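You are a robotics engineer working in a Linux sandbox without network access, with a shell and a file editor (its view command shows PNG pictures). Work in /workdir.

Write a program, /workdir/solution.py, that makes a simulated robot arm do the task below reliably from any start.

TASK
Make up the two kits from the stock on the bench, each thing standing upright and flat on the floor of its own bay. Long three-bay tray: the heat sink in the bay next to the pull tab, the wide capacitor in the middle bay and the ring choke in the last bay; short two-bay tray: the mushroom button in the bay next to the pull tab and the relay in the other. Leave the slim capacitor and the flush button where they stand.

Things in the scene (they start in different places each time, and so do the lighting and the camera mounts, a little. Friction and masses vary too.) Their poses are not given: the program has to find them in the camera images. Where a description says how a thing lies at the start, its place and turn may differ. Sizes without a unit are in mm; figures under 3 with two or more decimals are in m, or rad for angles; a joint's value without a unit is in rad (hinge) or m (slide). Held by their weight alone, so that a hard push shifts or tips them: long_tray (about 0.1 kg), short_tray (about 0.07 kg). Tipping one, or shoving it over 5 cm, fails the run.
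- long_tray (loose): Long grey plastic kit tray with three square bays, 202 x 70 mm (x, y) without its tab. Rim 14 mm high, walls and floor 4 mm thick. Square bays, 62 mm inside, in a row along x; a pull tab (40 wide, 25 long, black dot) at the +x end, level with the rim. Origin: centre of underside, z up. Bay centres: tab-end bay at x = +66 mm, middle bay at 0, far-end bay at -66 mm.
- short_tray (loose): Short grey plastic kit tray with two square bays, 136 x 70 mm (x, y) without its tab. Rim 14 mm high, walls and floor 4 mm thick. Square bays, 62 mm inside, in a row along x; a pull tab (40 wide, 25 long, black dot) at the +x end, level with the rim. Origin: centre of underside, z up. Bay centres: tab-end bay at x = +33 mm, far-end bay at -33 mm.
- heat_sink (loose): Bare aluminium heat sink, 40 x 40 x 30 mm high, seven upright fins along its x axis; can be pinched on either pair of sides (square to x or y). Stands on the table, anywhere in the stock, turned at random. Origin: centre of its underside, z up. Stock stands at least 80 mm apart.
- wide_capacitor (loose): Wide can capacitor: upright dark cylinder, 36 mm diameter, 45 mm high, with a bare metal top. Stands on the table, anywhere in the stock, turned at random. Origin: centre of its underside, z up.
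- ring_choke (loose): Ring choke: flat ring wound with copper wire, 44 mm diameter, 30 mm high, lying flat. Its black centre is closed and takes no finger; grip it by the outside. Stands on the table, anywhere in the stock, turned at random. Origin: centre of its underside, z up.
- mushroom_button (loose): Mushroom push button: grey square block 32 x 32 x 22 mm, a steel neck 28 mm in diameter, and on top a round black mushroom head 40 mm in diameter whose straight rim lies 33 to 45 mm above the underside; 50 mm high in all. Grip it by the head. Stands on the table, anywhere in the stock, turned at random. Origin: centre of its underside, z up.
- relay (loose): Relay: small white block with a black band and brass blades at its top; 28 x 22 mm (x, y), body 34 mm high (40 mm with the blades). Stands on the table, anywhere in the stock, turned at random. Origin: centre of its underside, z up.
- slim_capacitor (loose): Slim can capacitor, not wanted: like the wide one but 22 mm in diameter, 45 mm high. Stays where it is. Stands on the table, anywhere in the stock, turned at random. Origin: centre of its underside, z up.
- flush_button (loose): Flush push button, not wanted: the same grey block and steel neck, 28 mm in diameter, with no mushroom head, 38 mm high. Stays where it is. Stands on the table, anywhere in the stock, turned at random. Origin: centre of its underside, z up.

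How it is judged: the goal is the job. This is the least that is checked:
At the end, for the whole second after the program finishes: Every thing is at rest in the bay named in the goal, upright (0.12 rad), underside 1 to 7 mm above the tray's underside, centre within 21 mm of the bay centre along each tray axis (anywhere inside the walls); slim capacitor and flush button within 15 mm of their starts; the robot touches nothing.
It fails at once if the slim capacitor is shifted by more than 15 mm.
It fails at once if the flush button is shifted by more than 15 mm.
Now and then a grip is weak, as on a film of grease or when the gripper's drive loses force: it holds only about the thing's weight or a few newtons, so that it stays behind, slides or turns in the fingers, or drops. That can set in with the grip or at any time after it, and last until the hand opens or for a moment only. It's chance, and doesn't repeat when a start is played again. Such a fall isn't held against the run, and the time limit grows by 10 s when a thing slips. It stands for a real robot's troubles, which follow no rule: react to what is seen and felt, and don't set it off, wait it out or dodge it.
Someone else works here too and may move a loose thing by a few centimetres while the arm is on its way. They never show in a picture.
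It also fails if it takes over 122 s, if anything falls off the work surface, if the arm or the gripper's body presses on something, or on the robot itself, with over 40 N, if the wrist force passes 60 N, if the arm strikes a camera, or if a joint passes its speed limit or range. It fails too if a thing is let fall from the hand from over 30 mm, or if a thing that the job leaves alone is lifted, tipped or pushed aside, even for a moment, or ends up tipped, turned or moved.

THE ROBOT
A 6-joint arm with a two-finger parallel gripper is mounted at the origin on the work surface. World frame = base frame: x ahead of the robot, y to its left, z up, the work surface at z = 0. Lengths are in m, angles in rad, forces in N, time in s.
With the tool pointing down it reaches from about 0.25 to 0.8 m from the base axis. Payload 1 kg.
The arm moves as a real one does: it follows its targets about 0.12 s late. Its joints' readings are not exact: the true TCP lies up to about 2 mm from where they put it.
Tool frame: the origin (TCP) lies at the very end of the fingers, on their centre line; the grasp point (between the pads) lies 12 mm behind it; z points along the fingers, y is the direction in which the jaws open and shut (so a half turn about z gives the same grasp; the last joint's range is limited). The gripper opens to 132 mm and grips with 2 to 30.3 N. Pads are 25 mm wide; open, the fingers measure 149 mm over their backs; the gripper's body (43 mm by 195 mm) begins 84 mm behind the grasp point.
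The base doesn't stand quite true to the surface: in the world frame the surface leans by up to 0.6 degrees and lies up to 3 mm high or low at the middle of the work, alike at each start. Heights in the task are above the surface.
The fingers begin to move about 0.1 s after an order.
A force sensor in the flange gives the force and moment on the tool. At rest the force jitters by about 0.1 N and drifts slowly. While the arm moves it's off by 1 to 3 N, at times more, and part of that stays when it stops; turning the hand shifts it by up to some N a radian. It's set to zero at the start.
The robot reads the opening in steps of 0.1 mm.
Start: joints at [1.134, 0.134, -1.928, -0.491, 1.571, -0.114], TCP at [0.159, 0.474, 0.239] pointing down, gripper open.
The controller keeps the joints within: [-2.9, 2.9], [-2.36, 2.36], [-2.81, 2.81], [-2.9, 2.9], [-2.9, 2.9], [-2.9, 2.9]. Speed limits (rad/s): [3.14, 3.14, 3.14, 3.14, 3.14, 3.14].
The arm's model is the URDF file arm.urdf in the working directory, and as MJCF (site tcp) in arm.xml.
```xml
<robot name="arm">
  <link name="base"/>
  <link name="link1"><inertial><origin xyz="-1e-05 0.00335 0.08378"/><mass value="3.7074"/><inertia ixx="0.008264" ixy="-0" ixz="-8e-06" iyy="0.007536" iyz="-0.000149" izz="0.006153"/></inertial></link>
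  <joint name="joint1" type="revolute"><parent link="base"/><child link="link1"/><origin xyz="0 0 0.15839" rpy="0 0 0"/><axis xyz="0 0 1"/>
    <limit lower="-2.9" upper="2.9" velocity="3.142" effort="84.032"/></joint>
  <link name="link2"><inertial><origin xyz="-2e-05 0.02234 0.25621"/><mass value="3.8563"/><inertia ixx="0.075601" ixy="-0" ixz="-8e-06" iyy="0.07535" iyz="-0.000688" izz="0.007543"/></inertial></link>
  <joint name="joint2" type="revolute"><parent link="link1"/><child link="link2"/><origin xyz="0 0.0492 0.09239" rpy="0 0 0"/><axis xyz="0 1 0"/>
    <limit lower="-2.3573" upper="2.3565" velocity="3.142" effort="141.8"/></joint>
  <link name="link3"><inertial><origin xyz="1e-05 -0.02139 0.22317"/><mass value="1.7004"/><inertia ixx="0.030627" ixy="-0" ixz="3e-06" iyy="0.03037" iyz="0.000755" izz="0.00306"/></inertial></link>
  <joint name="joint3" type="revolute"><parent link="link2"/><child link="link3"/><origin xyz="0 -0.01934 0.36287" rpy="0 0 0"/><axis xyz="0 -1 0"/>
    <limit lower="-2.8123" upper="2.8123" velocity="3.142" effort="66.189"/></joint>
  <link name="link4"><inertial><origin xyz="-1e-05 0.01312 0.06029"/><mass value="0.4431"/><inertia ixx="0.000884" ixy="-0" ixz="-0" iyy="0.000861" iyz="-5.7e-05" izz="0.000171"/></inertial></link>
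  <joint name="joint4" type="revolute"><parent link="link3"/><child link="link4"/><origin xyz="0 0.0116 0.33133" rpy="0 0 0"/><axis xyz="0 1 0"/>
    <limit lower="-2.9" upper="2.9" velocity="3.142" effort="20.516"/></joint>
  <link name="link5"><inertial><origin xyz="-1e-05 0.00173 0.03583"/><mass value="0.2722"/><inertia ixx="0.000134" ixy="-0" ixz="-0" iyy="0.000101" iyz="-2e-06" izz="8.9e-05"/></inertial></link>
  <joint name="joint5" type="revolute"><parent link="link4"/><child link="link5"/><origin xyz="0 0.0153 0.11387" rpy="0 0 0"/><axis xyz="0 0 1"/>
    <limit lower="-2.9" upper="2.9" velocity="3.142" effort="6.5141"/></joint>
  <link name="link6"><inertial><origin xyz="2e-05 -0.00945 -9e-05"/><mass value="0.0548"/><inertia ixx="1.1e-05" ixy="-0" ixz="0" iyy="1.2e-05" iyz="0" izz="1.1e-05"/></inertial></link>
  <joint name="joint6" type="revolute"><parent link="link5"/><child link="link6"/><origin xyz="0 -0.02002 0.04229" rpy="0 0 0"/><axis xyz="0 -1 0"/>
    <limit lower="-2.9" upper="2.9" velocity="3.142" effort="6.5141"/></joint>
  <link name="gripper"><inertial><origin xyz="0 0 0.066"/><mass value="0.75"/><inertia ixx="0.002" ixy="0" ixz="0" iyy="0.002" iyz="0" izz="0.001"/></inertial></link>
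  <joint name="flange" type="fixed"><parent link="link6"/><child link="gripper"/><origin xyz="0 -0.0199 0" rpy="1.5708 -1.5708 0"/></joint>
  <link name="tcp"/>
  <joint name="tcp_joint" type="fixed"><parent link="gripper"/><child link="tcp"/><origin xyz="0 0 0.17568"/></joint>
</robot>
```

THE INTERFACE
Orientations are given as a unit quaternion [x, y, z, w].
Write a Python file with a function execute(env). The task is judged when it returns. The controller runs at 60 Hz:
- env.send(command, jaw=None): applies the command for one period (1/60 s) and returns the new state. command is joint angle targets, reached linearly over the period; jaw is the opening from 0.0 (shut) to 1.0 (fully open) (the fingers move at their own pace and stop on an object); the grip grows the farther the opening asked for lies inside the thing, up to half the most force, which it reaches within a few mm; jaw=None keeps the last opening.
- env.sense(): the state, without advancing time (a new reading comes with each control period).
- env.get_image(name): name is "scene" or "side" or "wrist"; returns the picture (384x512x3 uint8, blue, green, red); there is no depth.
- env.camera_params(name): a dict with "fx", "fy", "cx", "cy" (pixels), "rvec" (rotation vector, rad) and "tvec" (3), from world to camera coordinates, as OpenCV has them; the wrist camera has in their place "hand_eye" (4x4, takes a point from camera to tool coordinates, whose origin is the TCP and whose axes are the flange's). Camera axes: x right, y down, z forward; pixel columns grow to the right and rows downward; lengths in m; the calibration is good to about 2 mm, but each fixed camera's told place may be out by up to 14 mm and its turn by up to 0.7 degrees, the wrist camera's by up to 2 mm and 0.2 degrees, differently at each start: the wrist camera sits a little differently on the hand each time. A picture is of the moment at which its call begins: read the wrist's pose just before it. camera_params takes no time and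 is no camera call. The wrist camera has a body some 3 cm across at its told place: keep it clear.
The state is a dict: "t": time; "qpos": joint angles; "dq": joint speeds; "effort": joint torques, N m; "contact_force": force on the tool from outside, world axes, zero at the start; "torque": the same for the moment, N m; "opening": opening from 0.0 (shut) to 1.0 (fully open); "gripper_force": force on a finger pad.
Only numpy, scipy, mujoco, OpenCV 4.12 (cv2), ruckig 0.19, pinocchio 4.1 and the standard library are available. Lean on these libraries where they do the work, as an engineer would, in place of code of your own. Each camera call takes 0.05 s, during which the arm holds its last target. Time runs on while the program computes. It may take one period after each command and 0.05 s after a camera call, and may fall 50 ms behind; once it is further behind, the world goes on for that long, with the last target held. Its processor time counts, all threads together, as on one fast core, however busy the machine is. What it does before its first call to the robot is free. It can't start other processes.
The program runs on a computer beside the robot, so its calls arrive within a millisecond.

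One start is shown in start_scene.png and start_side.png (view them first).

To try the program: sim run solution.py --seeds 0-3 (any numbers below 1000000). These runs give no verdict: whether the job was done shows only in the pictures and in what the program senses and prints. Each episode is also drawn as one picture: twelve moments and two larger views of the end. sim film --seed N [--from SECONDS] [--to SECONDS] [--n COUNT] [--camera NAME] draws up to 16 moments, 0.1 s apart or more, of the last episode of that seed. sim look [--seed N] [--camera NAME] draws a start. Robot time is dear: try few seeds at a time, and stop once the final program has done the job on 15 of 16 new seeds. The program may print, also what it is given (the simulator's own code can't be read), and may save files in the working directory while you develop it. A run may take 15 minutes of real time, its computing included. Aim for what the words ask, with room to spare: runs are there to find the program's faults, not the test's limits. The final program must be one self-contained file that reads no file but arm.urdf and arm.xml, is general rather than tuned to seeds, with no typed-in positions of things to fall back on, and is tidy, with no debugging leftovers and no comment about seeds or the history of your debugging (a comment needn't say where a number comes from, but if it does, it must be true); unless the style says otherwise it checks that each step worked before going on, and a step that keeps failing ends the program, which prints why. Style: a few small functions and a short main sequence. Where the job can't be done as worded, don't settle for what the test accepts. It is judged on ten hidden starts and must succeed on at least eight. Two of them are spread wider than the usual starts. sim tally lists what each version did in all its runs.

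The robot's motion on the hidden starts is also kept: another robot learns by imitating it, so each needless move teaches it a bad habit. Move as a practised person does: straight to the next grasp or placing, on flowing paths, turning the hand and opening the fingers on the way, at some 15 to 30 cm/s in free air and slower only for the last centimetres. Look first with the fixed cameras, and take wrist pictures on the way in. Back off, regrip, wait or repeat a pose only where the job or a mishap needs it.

```bash
cd /workdir; ls -la; cat arm.xml; sim --help; nproc
```

View /workdir/start_scene.png

View /workdir/start_side.png

```text
total 592
drwxr-xr-x  3 agent agent   4096 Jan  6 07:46 .
drwxr-xr-x 23 root  root    4096 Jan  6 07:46 ..
-rw-r--r--  1 agent agent   3039 Jan  1  1970 arm.urdf
-rw-r--r--  1 agent agent   2076 Jan  1  1970 arm.xml
drwxr-xr-x  2 agent agent   4096 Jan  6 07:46 pics
-rw-r--r--  1 agent agent 277016 Jan  1  1970 start_scene.png
-rw-r--r--  1 agent agent 306236 Jan  1  1970 start_side.png
<mujoco model="arm">
  <compiler angle="radian" eulerseq="XYZ"/>
  <worldbody>
    <body name="link1" pos="0 0 0.15839" euler="0 0 0">
      <joint name="joint1" axis="0 0 1" range="-2.9 2.9" armature="2.34"/>
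      <inertial pos="-1e-05 0.00335 0.08378" mass="3.7074" fullinertia="0.008264 0.007536 0.006153 -0 -8e-06 -0.000149"/>
      <body name="link2" pos="0 0.0492 0.09239" euler="0 0 0">
        <joint name="joint2" axis="0 1 0" range="-2.3573 2.3565" armature="3.98"/>
        <inertial pos="-2e-05 0.02234 0.25621" mass="3.8563" fullinertia="0.075601 0.07535 0.007543 -0 -8e-06 -0.000688"/>
        <body name="link3" pos="0 -0.01934 0.36287" euler="0 0 0">
          <joint name="joint3" axis="0 -1 0" range="-2.8123 2.8123" armature="1.46"/>
          <inertial pos="1e-05 -0.02139 0.22317" mass="1.7004" fullinertia="0.030627 0.03037 0.00306 -0 3e-06 0.000755"/>
          <body name="link4" pos="0 0.0116 0.33133" euler="0 0 0">
            <joint name="joint4" axis="0 1 0" range="-2.9 2.9" armature="0.146"/>
            <inertial pos="-1e-05 0.01312 0.06029" mass="0.4431" fullinertia="0.000884 0.000861 0.000171 -0 -0 -5.7e-05"/>
            <body name="link5" pos="0 0.0153 0.11387" euler="0 0 0">
              <joint name="joint5" axis="0 0 1" range="-2.9 2.9" armature="0.0168"/>
              <inertial pos="-1e-05 0.00173 0.03583" mass="0.2722" fullinertia="0.000134 0.000101 8.9e-05 -0 -0 -2e-06"/>
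              <body name="link6" pos="0 -0.02002 0.04229" euler="0 0 0">
                <joint name="joint6" axis="0 -1 0" range="-2.9 2.9" armature="0.0132"/>
                <inertial pos="2e-05 -0.00945 -9e-05" mass="0.0548" fullinertia="1.1e-05 1.2e-05 1.1e-05 -0 0 0"/>
                <body name="gripper" pos="0 -0.0199 0" euler="1.5708 -1.5708 0">
                  <inertial pos="0 0 0.066" mass="0.75" diaginertia="0.002 0.002 0.001"/>
                  <site name="tcp" pos="0 0 0.17568"/>
                </body>
              </body>
            </body>
          </body>
        </body>
      </body>
    </body>
  </worldbody>
</mujoco>usage: sim [-h] {run,look,film,tally} ...

positional arguments:
  {run,look,film,tally}

options:
  -h, --help            show this help message and exit
4
```

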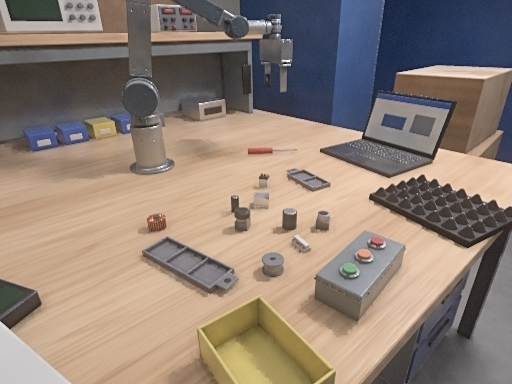

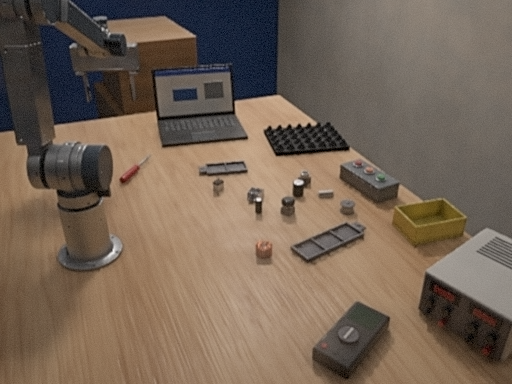

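```bash
cd /workdir; for c in run look film tally; do sim $c --help; done; ls pics; python3 -c "import sys;print(sys.version)"; pip list 2>/dev/null; sim look --seed 0; sim look --seed 1 --camera wrist; ls pics
```

```text
usage: sim run [-h] [--seeds SEEDS] [--film] program

positional arguments:
  program

options:
  -h, --help     show this help message and exit
  --seeds SEEDS
  --film
usage: sim look [-h] [--seed SEED] [--camera CAMERA]

options:
  -h, --help       show this help message and exit
  --seed SEED
  --camera CAMERA
usage: sim film [-h] [--seed SEED] [--from START] [--to STOP] [--n N]
                [--camera CAMERA]

options:
  -h, --help       show this help message and exit
  --seed SEED
  --from START
  --to STOP
  --n N
  --camera CAMERA
usage: sim tally [-h] [program]

positional arguments:
  program

options:
  -h, --help  show this help message and exit
3.13.15 (main, Aug  5 2026, 12:25:43) [GCC 15.3.0]
picture: /workdir/pics/look_1.png
picture: /workdir/pics/look_2.png
look_1.png
look_2.png
```

View /workdir/pics/look_1.png

View /workdir/pics/look_2.png

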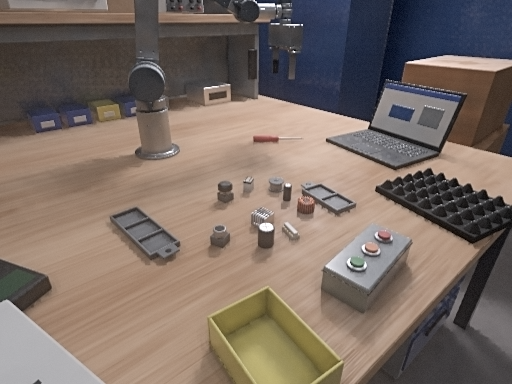

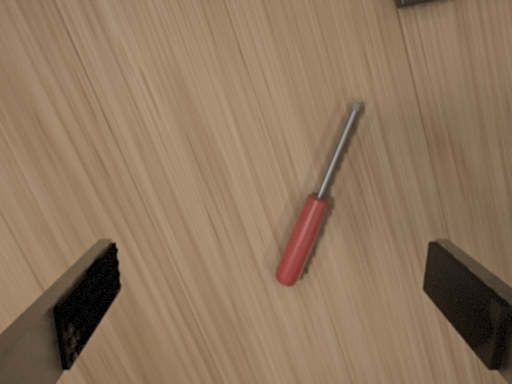

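```bash
cd /workdir; mkdir -p data; cat > cap0.py <<'E'
import numpy as np, pickle, glob, time
def execute(env):
    d={'s':env.sense()}
    for n in ['scene','side','wrist']:
        d[n]=env.get_image(n); d[n+'_p']=env.camera_params(n)
        print(n,d[n+'_p'])
    print(d['s'])
    k=len(glob.glob('/workdir/data/start_*'))
    pickle.dump(d,open('/workdir/data/start_%d_%d.pkl'%(k,int(d['scene'].sum())%1000),'wb'))
E
time sim run cap0.py --seeds 0-1; ls data pics
```

```text
seed 0: ran (1.45 s)
  peaks (forces smoothed over 0.04 s; joint_speed as a share of its limit): {'wrist_N': 0.01, 'joint_speed': 0.0}
  printed:
    scene {'fx': 326.3803175225511, 'fy': 326.3803175225511, 'cx': 252.37595224261173, 'cy': 191.8109263031912, 'rvec': array([ 1.90444828,  0.88381041, -0.53105584]), 'tvec': array([-0.34867511, -0.1294904 ,  1.2075326 ])}
    side {'fx': 504.0707428085922, 'fy': 504.0707428085922, 'cx': 264.6112743751117, 'cy': 187.01979796554897, 'rvec': array([ 2.05567192, -0.42443488,  0.25535199]), 'tvec': array([-0.45013116,  0.13736386,  1.30050406])}
    wrist {'fx': 392.0776898967456, 'fy': 392.0776898967456, 'cx': 252.64560568187494, 'cy': 193.96942351383683, 'hand_eye': array([[ 5.75516981e-04, -9.61984093e-01, -2.73104876e-01,
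             7.56937695e-02],
           [ 9.99999808e-01,  4.90431252e-04,  3.79816753e-04,
            -9.44938266e-03],
           [-2.31438508e-04, -2.73105042e-01,  9.61984190e-01,
            -1.54921704e-01],
           [ 0.00000000e+00,  0.00000000e+00,  0.00000000e+00,
             1.00000000e+00]])}
    {'t': 0.0, 'qpos': array([ 1.134195  ,  0.1344721 , -1.92931957, -0.49062391,  1.57079738,
           -0.11380776]), 'dq': array([ 3.33298765e-04, -3.99792039e-04, -1.54882619e-04,  7.14962857e-04,
           -7.43515236e-04,  2.58669304e-05]), 'effort': array([ 4.47691817e-02, -1.21763230e+01,  9.57178452e+00, -1.94154077e+00,
            4.40372105e-03,  1.42537918e-03]), 'contact_force': array([0., 0., 0.]), 'torque': array([-4.11421788e-05, -5.78883600e-04,  3.50172710e-04]), 'gripper_force': 0.0, 'opening': 0.9998179059180576}
seed 1: ran (1.45 s)
  peaks (forces smoothed over 0.04 s; joint_speed as a share of its limit): {'wrist_N': 0.01, 'joint_speed': 0.0}
  printed:
    scene {'fx': 326.3803175225511, 'fy': 326.3803175225511, 'cx': 252.37595224261173, 'cy': 191.8109263031912, 'rvec': array([ 1.87175839,  0.85245629, -0.52569772]), 'tvec': array([-0.36276157, -0.12982279,  1.20045284])}
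    side {'fx': 504.0707428085922, 'fy': 504.0707428085922, 'cx': 264.6112743751117, 'cy': 187.01979796554897, 'rvec': array([ 2.05961872, -0.46532544,  0.23734013]), 'tvec': array([-0.44553193,  0.15435557,  1.2973219 ])}
    wrist {'fx': 392.0776898967456, 'fy': 392.0776898967456, 'cx': 252.64560568187494, 'cy': 193.96942351383683, 'hand_eye': array([[ 5.75516981e-04, -9.61984093e-01, -2.73104876e-01,
             7.56938981e-02],
           [ 9.99999808e-01,  4.90431252e-04,  3.79816753e-04,
            -9.45087312e-03],
           [-2.31438508e-04, -2.73105042e-01,  9.61984190e-01,
            -1.54920833e-01],
           [ 0.00000000e+00,  0.00000000e+00,  0.00000000e+00,
             1.00000000e+00]])}
    {'t': 0.0, 'qpos': array([ 1.13419865,  0.13447545, -1.92932466, -0.49062754,  1.57079841,
           -0.1137981 ]), 'dq': array([-2.27282358e-04, -4.62144452e-06, -3.53203294e-05,  1.01860826e-03,
            8.16407045e-04,  7.33191571e-04]), 'effort': array([ 4.55482039e-02, -1.21810337e+01,  9.57356251e+00, -1.94100727e+00,
            8.37344447e-03,  3.33377035e-03]), 'contact_force': array([0., 0., 0.]), 'torque': array([0.00670959, 0.0044728 , 0.00252825]), 'gripper_force': 0.0, 'opening': 0.9998179059180576}
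2 run
data:
start_0_407.pkl
start_1_415.pkl

pics:
look_1.png
look_2.png

real	0m1.915s
user	0m0.032s
sys	0m0.008s
```

```bash
cd /workdir; sed -i '/print/d' cap0.py; sim run cap0.py --seeds 2-15 | tail -3; cat > rect.py <<'E'
import numpy as np, cv2, pickle, glob
def load(k): return pickle.load(open(glob.glob('data/start_%d_*'%k)[0],'rb'))
def rect(img,p,z=0,res=0.0015):
    xs=np.arange(0.15,0.95,res); ys=np.arange(0.55,-0.55,-res)
    X,Y=np.meshgrid(xs,ys)
    P=np.stack([X,Y,0*X+z],-1)@cv2.Rodrigues(p['rvec'])[0].T+p['tvec']
    return cv2.remap(img,(P[...,0]/P[...,2]*p['fx']+p['cx']).astype('f4'),(P[...,1]/P[...,2]*p['fy']+p['cy']).astype('f4'),cv2.INTER_CUBIC)
if __name__=='__main__':
    for g in range(2):
        cv2.imwrite('v%d.png'%g,np.vstack([np.hstack([rect(load(k)['scene'],load(k)['scene_p'],res=0.002) for k in range(g*8+r*4,g*8+r*4+4)]) for r in range(2)]))
    d=load(0)
    for n in ['scene','side']:
        p=d[n+'_p'];R=cv2.Rodrigues(p['rvec'])[0];print(-R.T@p['tvec'])
    cv2.imwrite('v2.png',np.vstack([cv2.resize(d['scene'][160:290,90:410],None,fx=4,fy=4,interpolation=cv2.INTER_CUBIC),cv2.resize(d['side'][150:290,100:420],None,fx=4,fy=4,interpolation=cv2.INTER_CUBIC)]))
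E
python3 rect.py
```

View /workdir/v0.png

View /workdir/v1.png

View /workdir/v2.png

```text
seed 15: ran (1.45 s)
  peaks (forces smoothed over 0.04 s; joint_speed as a share of its limit): {'wrist_N': 0.01, 'joint_speed': 0.0}
14 run
[ 1.08602433 -0.46376612  0.4493876 ]
[-0.01593795 -1.15130208  0.76619005]
```

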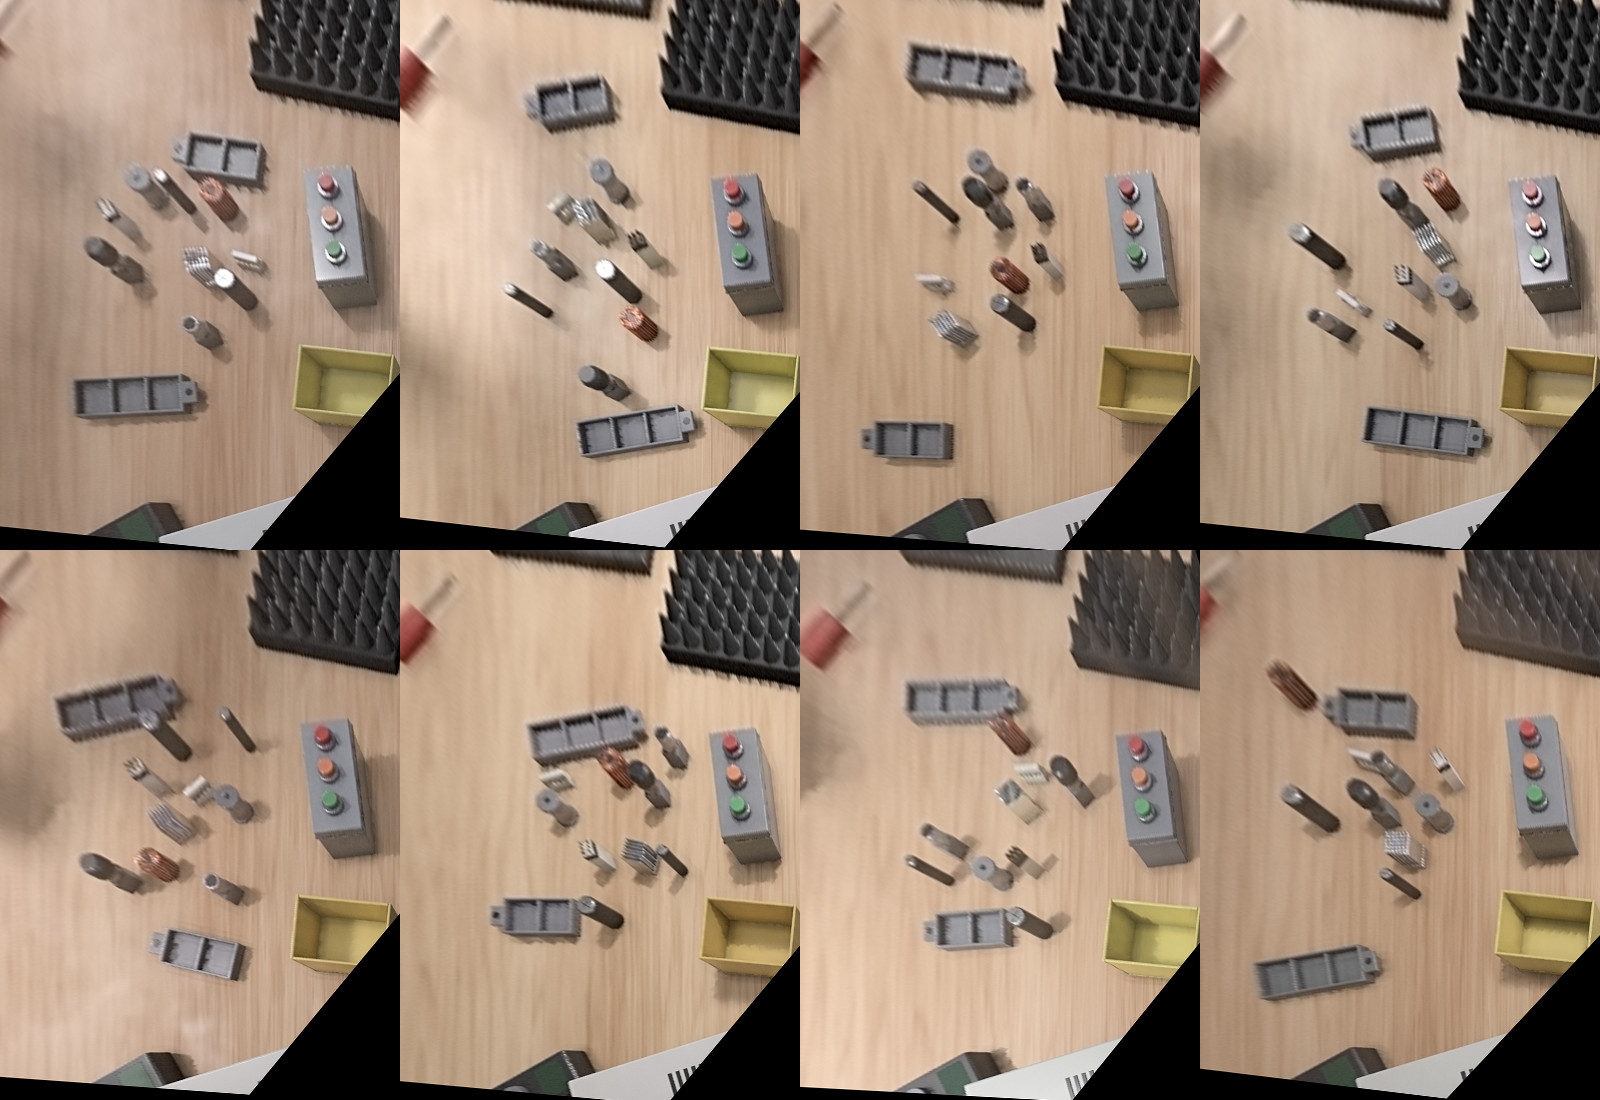

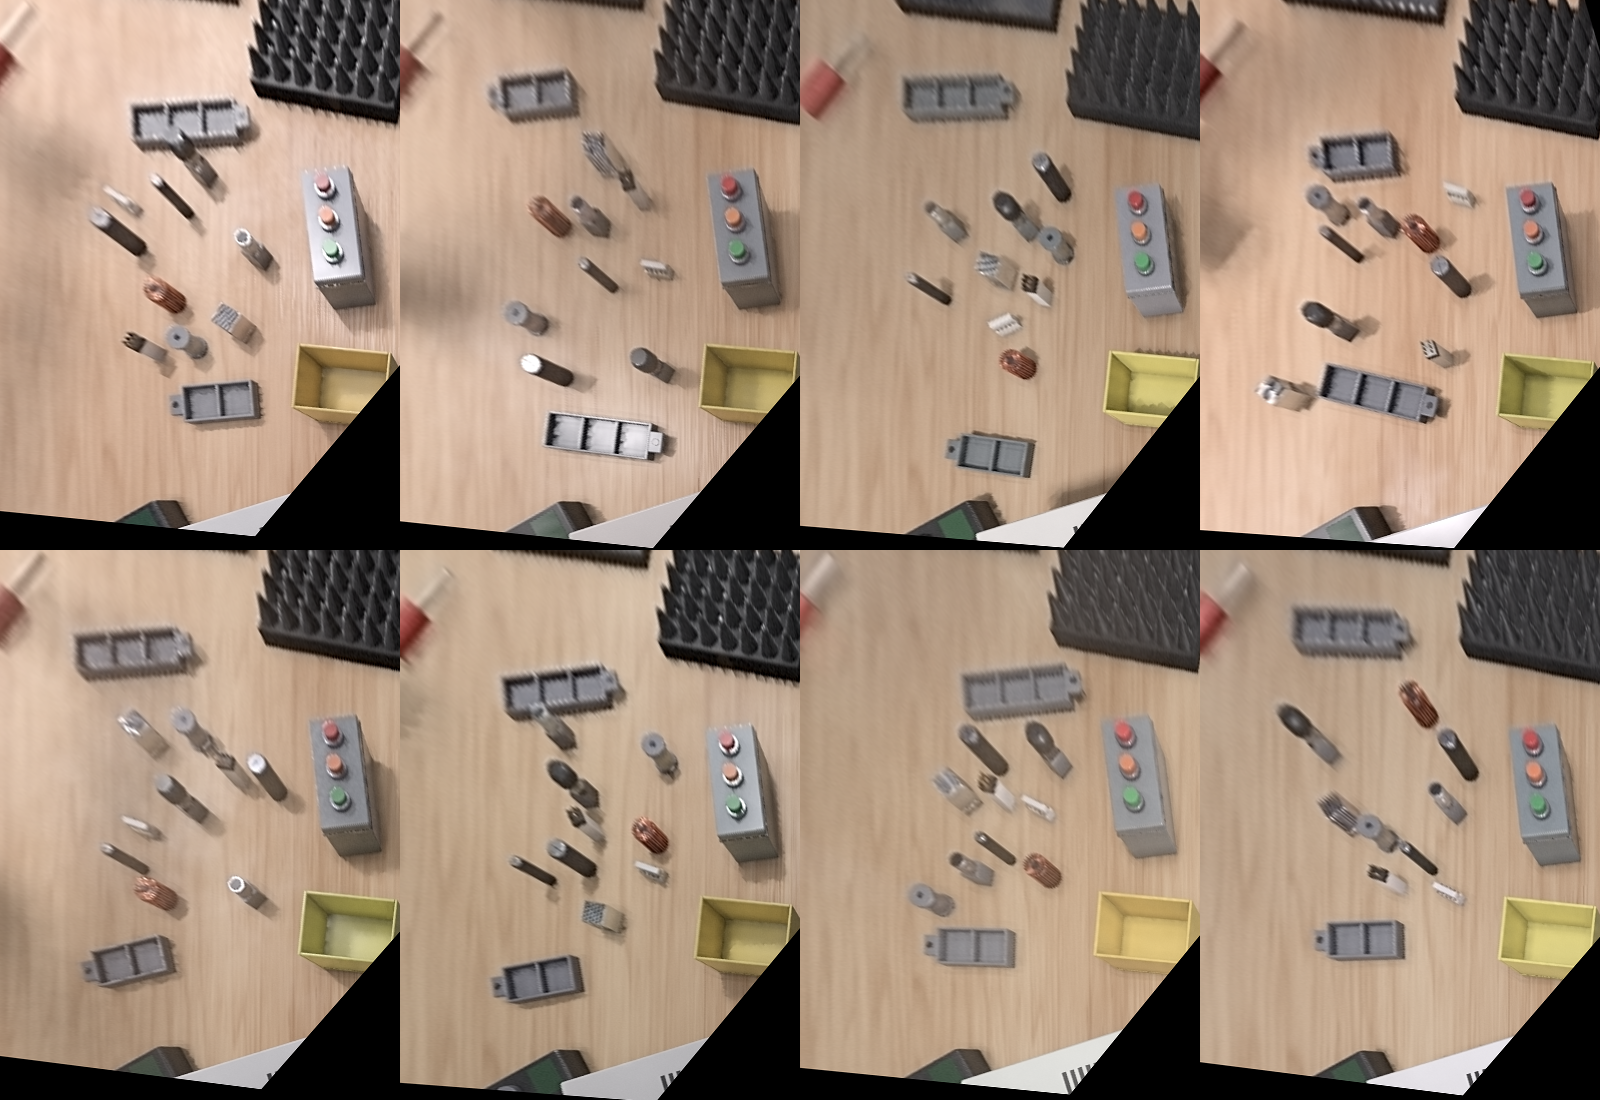

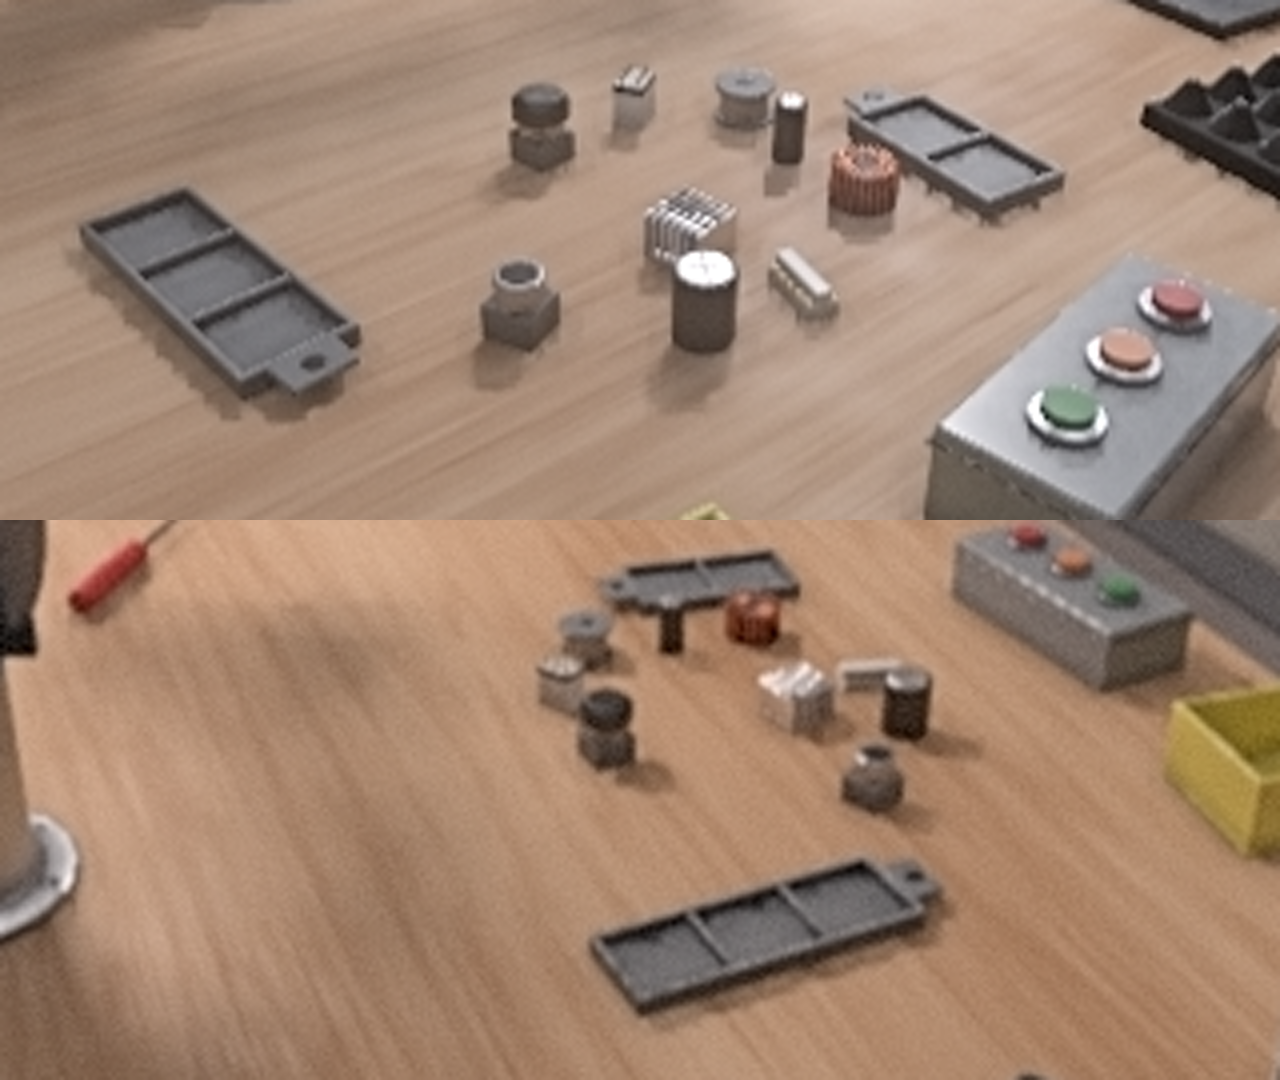

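```bash
cd /workdir; cat > cap1.py <<'E'
import numpy as np, pickle, glob, pinocchio as pin
M=pin.buildModelFromUrdf('arm.urdf');D=M.createData();F=M.getFrameId('tcp')
def fk(q):
    pin.framesForwardKinematics(M,D,q);return D.oMf[F].copy()
def pose(p,yaw):
    c,s=np.cos(yaw),np.sin(yaw)
    return pin.SE3(np.array([[c,s,0],[s,-c,0],[0,0,-1.]]),np.array(p))
def ik(T,q):
    for _ in range(20):
        e=pin.log6(fk(q).actInv(T)).vector
        if np.abs(e).max()<1e-6:break
        q=q+np.linalg.solve(pin.computeFrameJacobian(M,D,q,F),e)
    return q
def execute(env):
    s=env.sense();q=s['qpos'];T=fk(q);a=np.r_[T.translation,np.arctan2(T.rotation[1,0],T.rotation[0,0])]
    print(a)
    d={'shots':[],'log':[]}
    for n in ['scene','side']:
        d[n]=env.get_image(n); d[n+'_p']=env.camera_params(n)
    d['wrist_p']=env.camera_params('wrist')
    def shot():
        s=env.sense();d['shots'].append((fk(s['qpos']).homogeneous,s,env.get_image('wrist')))
    y0=a[3]
    for b,dur,mid in [([.45,.2,.28,0],1.6,0),([.5,0,.28,0],1,1),([.5,-.2,.2,0],1.2,1),([.5,0,.13,0],1.2,1)]:
        b=np.array(b);n=int(dur*60)
        for i in range(1,n+1):
            u=i/n;u=u**3*(10-15*u+6*u*u);x=a+(b-a)*u
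            q=ik(pose(x[:3],x[3]),q);s=env.send(q);d['log'].append((q,s))
            if mid and i==n//2:shot()
        for i in range(15):s=env.send(q);d['log'].append((q,s))
        shot();a=b;print(q.round(2))
    k=len(glob.glob('/workdir/data/w_*'))
    pickle.dump(d,open('/workdir/data/w_%d_%d.pkl'%(k,int(d['scene'].sum())%1000),'wb'))
E
python3 -c "
from cap1 import *
q=np.array([1.134, 0.134, -1.928, -0.491, 1.571, -0.114]);print(fk(q))
for p in [[.5,0,.28],[.75,0,.2],[.3,0,.02],[.75,.2,0.02]]: 
  q=ik(pose(p,0),np.array([0, 0.4, -1.5, -0.3, 1.571, -1.5]));print(q)
"
```

```text
  R =
    0.317223     0.948351 -0.000274196
    0.948351    -0.317223 -9.72238e-05
-0.000179184 -0.000229192           -1
  p = 0.158674 0.474142 0.238481

[-0.11376496  0.08424483 -1.84669381 -0.36014273  1.57079268 -0.11376863]
[-0.07575224  0.83776701 -0.97062847 -0.23759943  1.57079266 -0.07575591]
[-0.19034688  0.53007006 -2.74789164 -1.70716607  1.57079272 -0.19035056]
[ 0.18741259  1.1456297  -0.9459407  -0.52077338  1.57079272  0.18740892]
```

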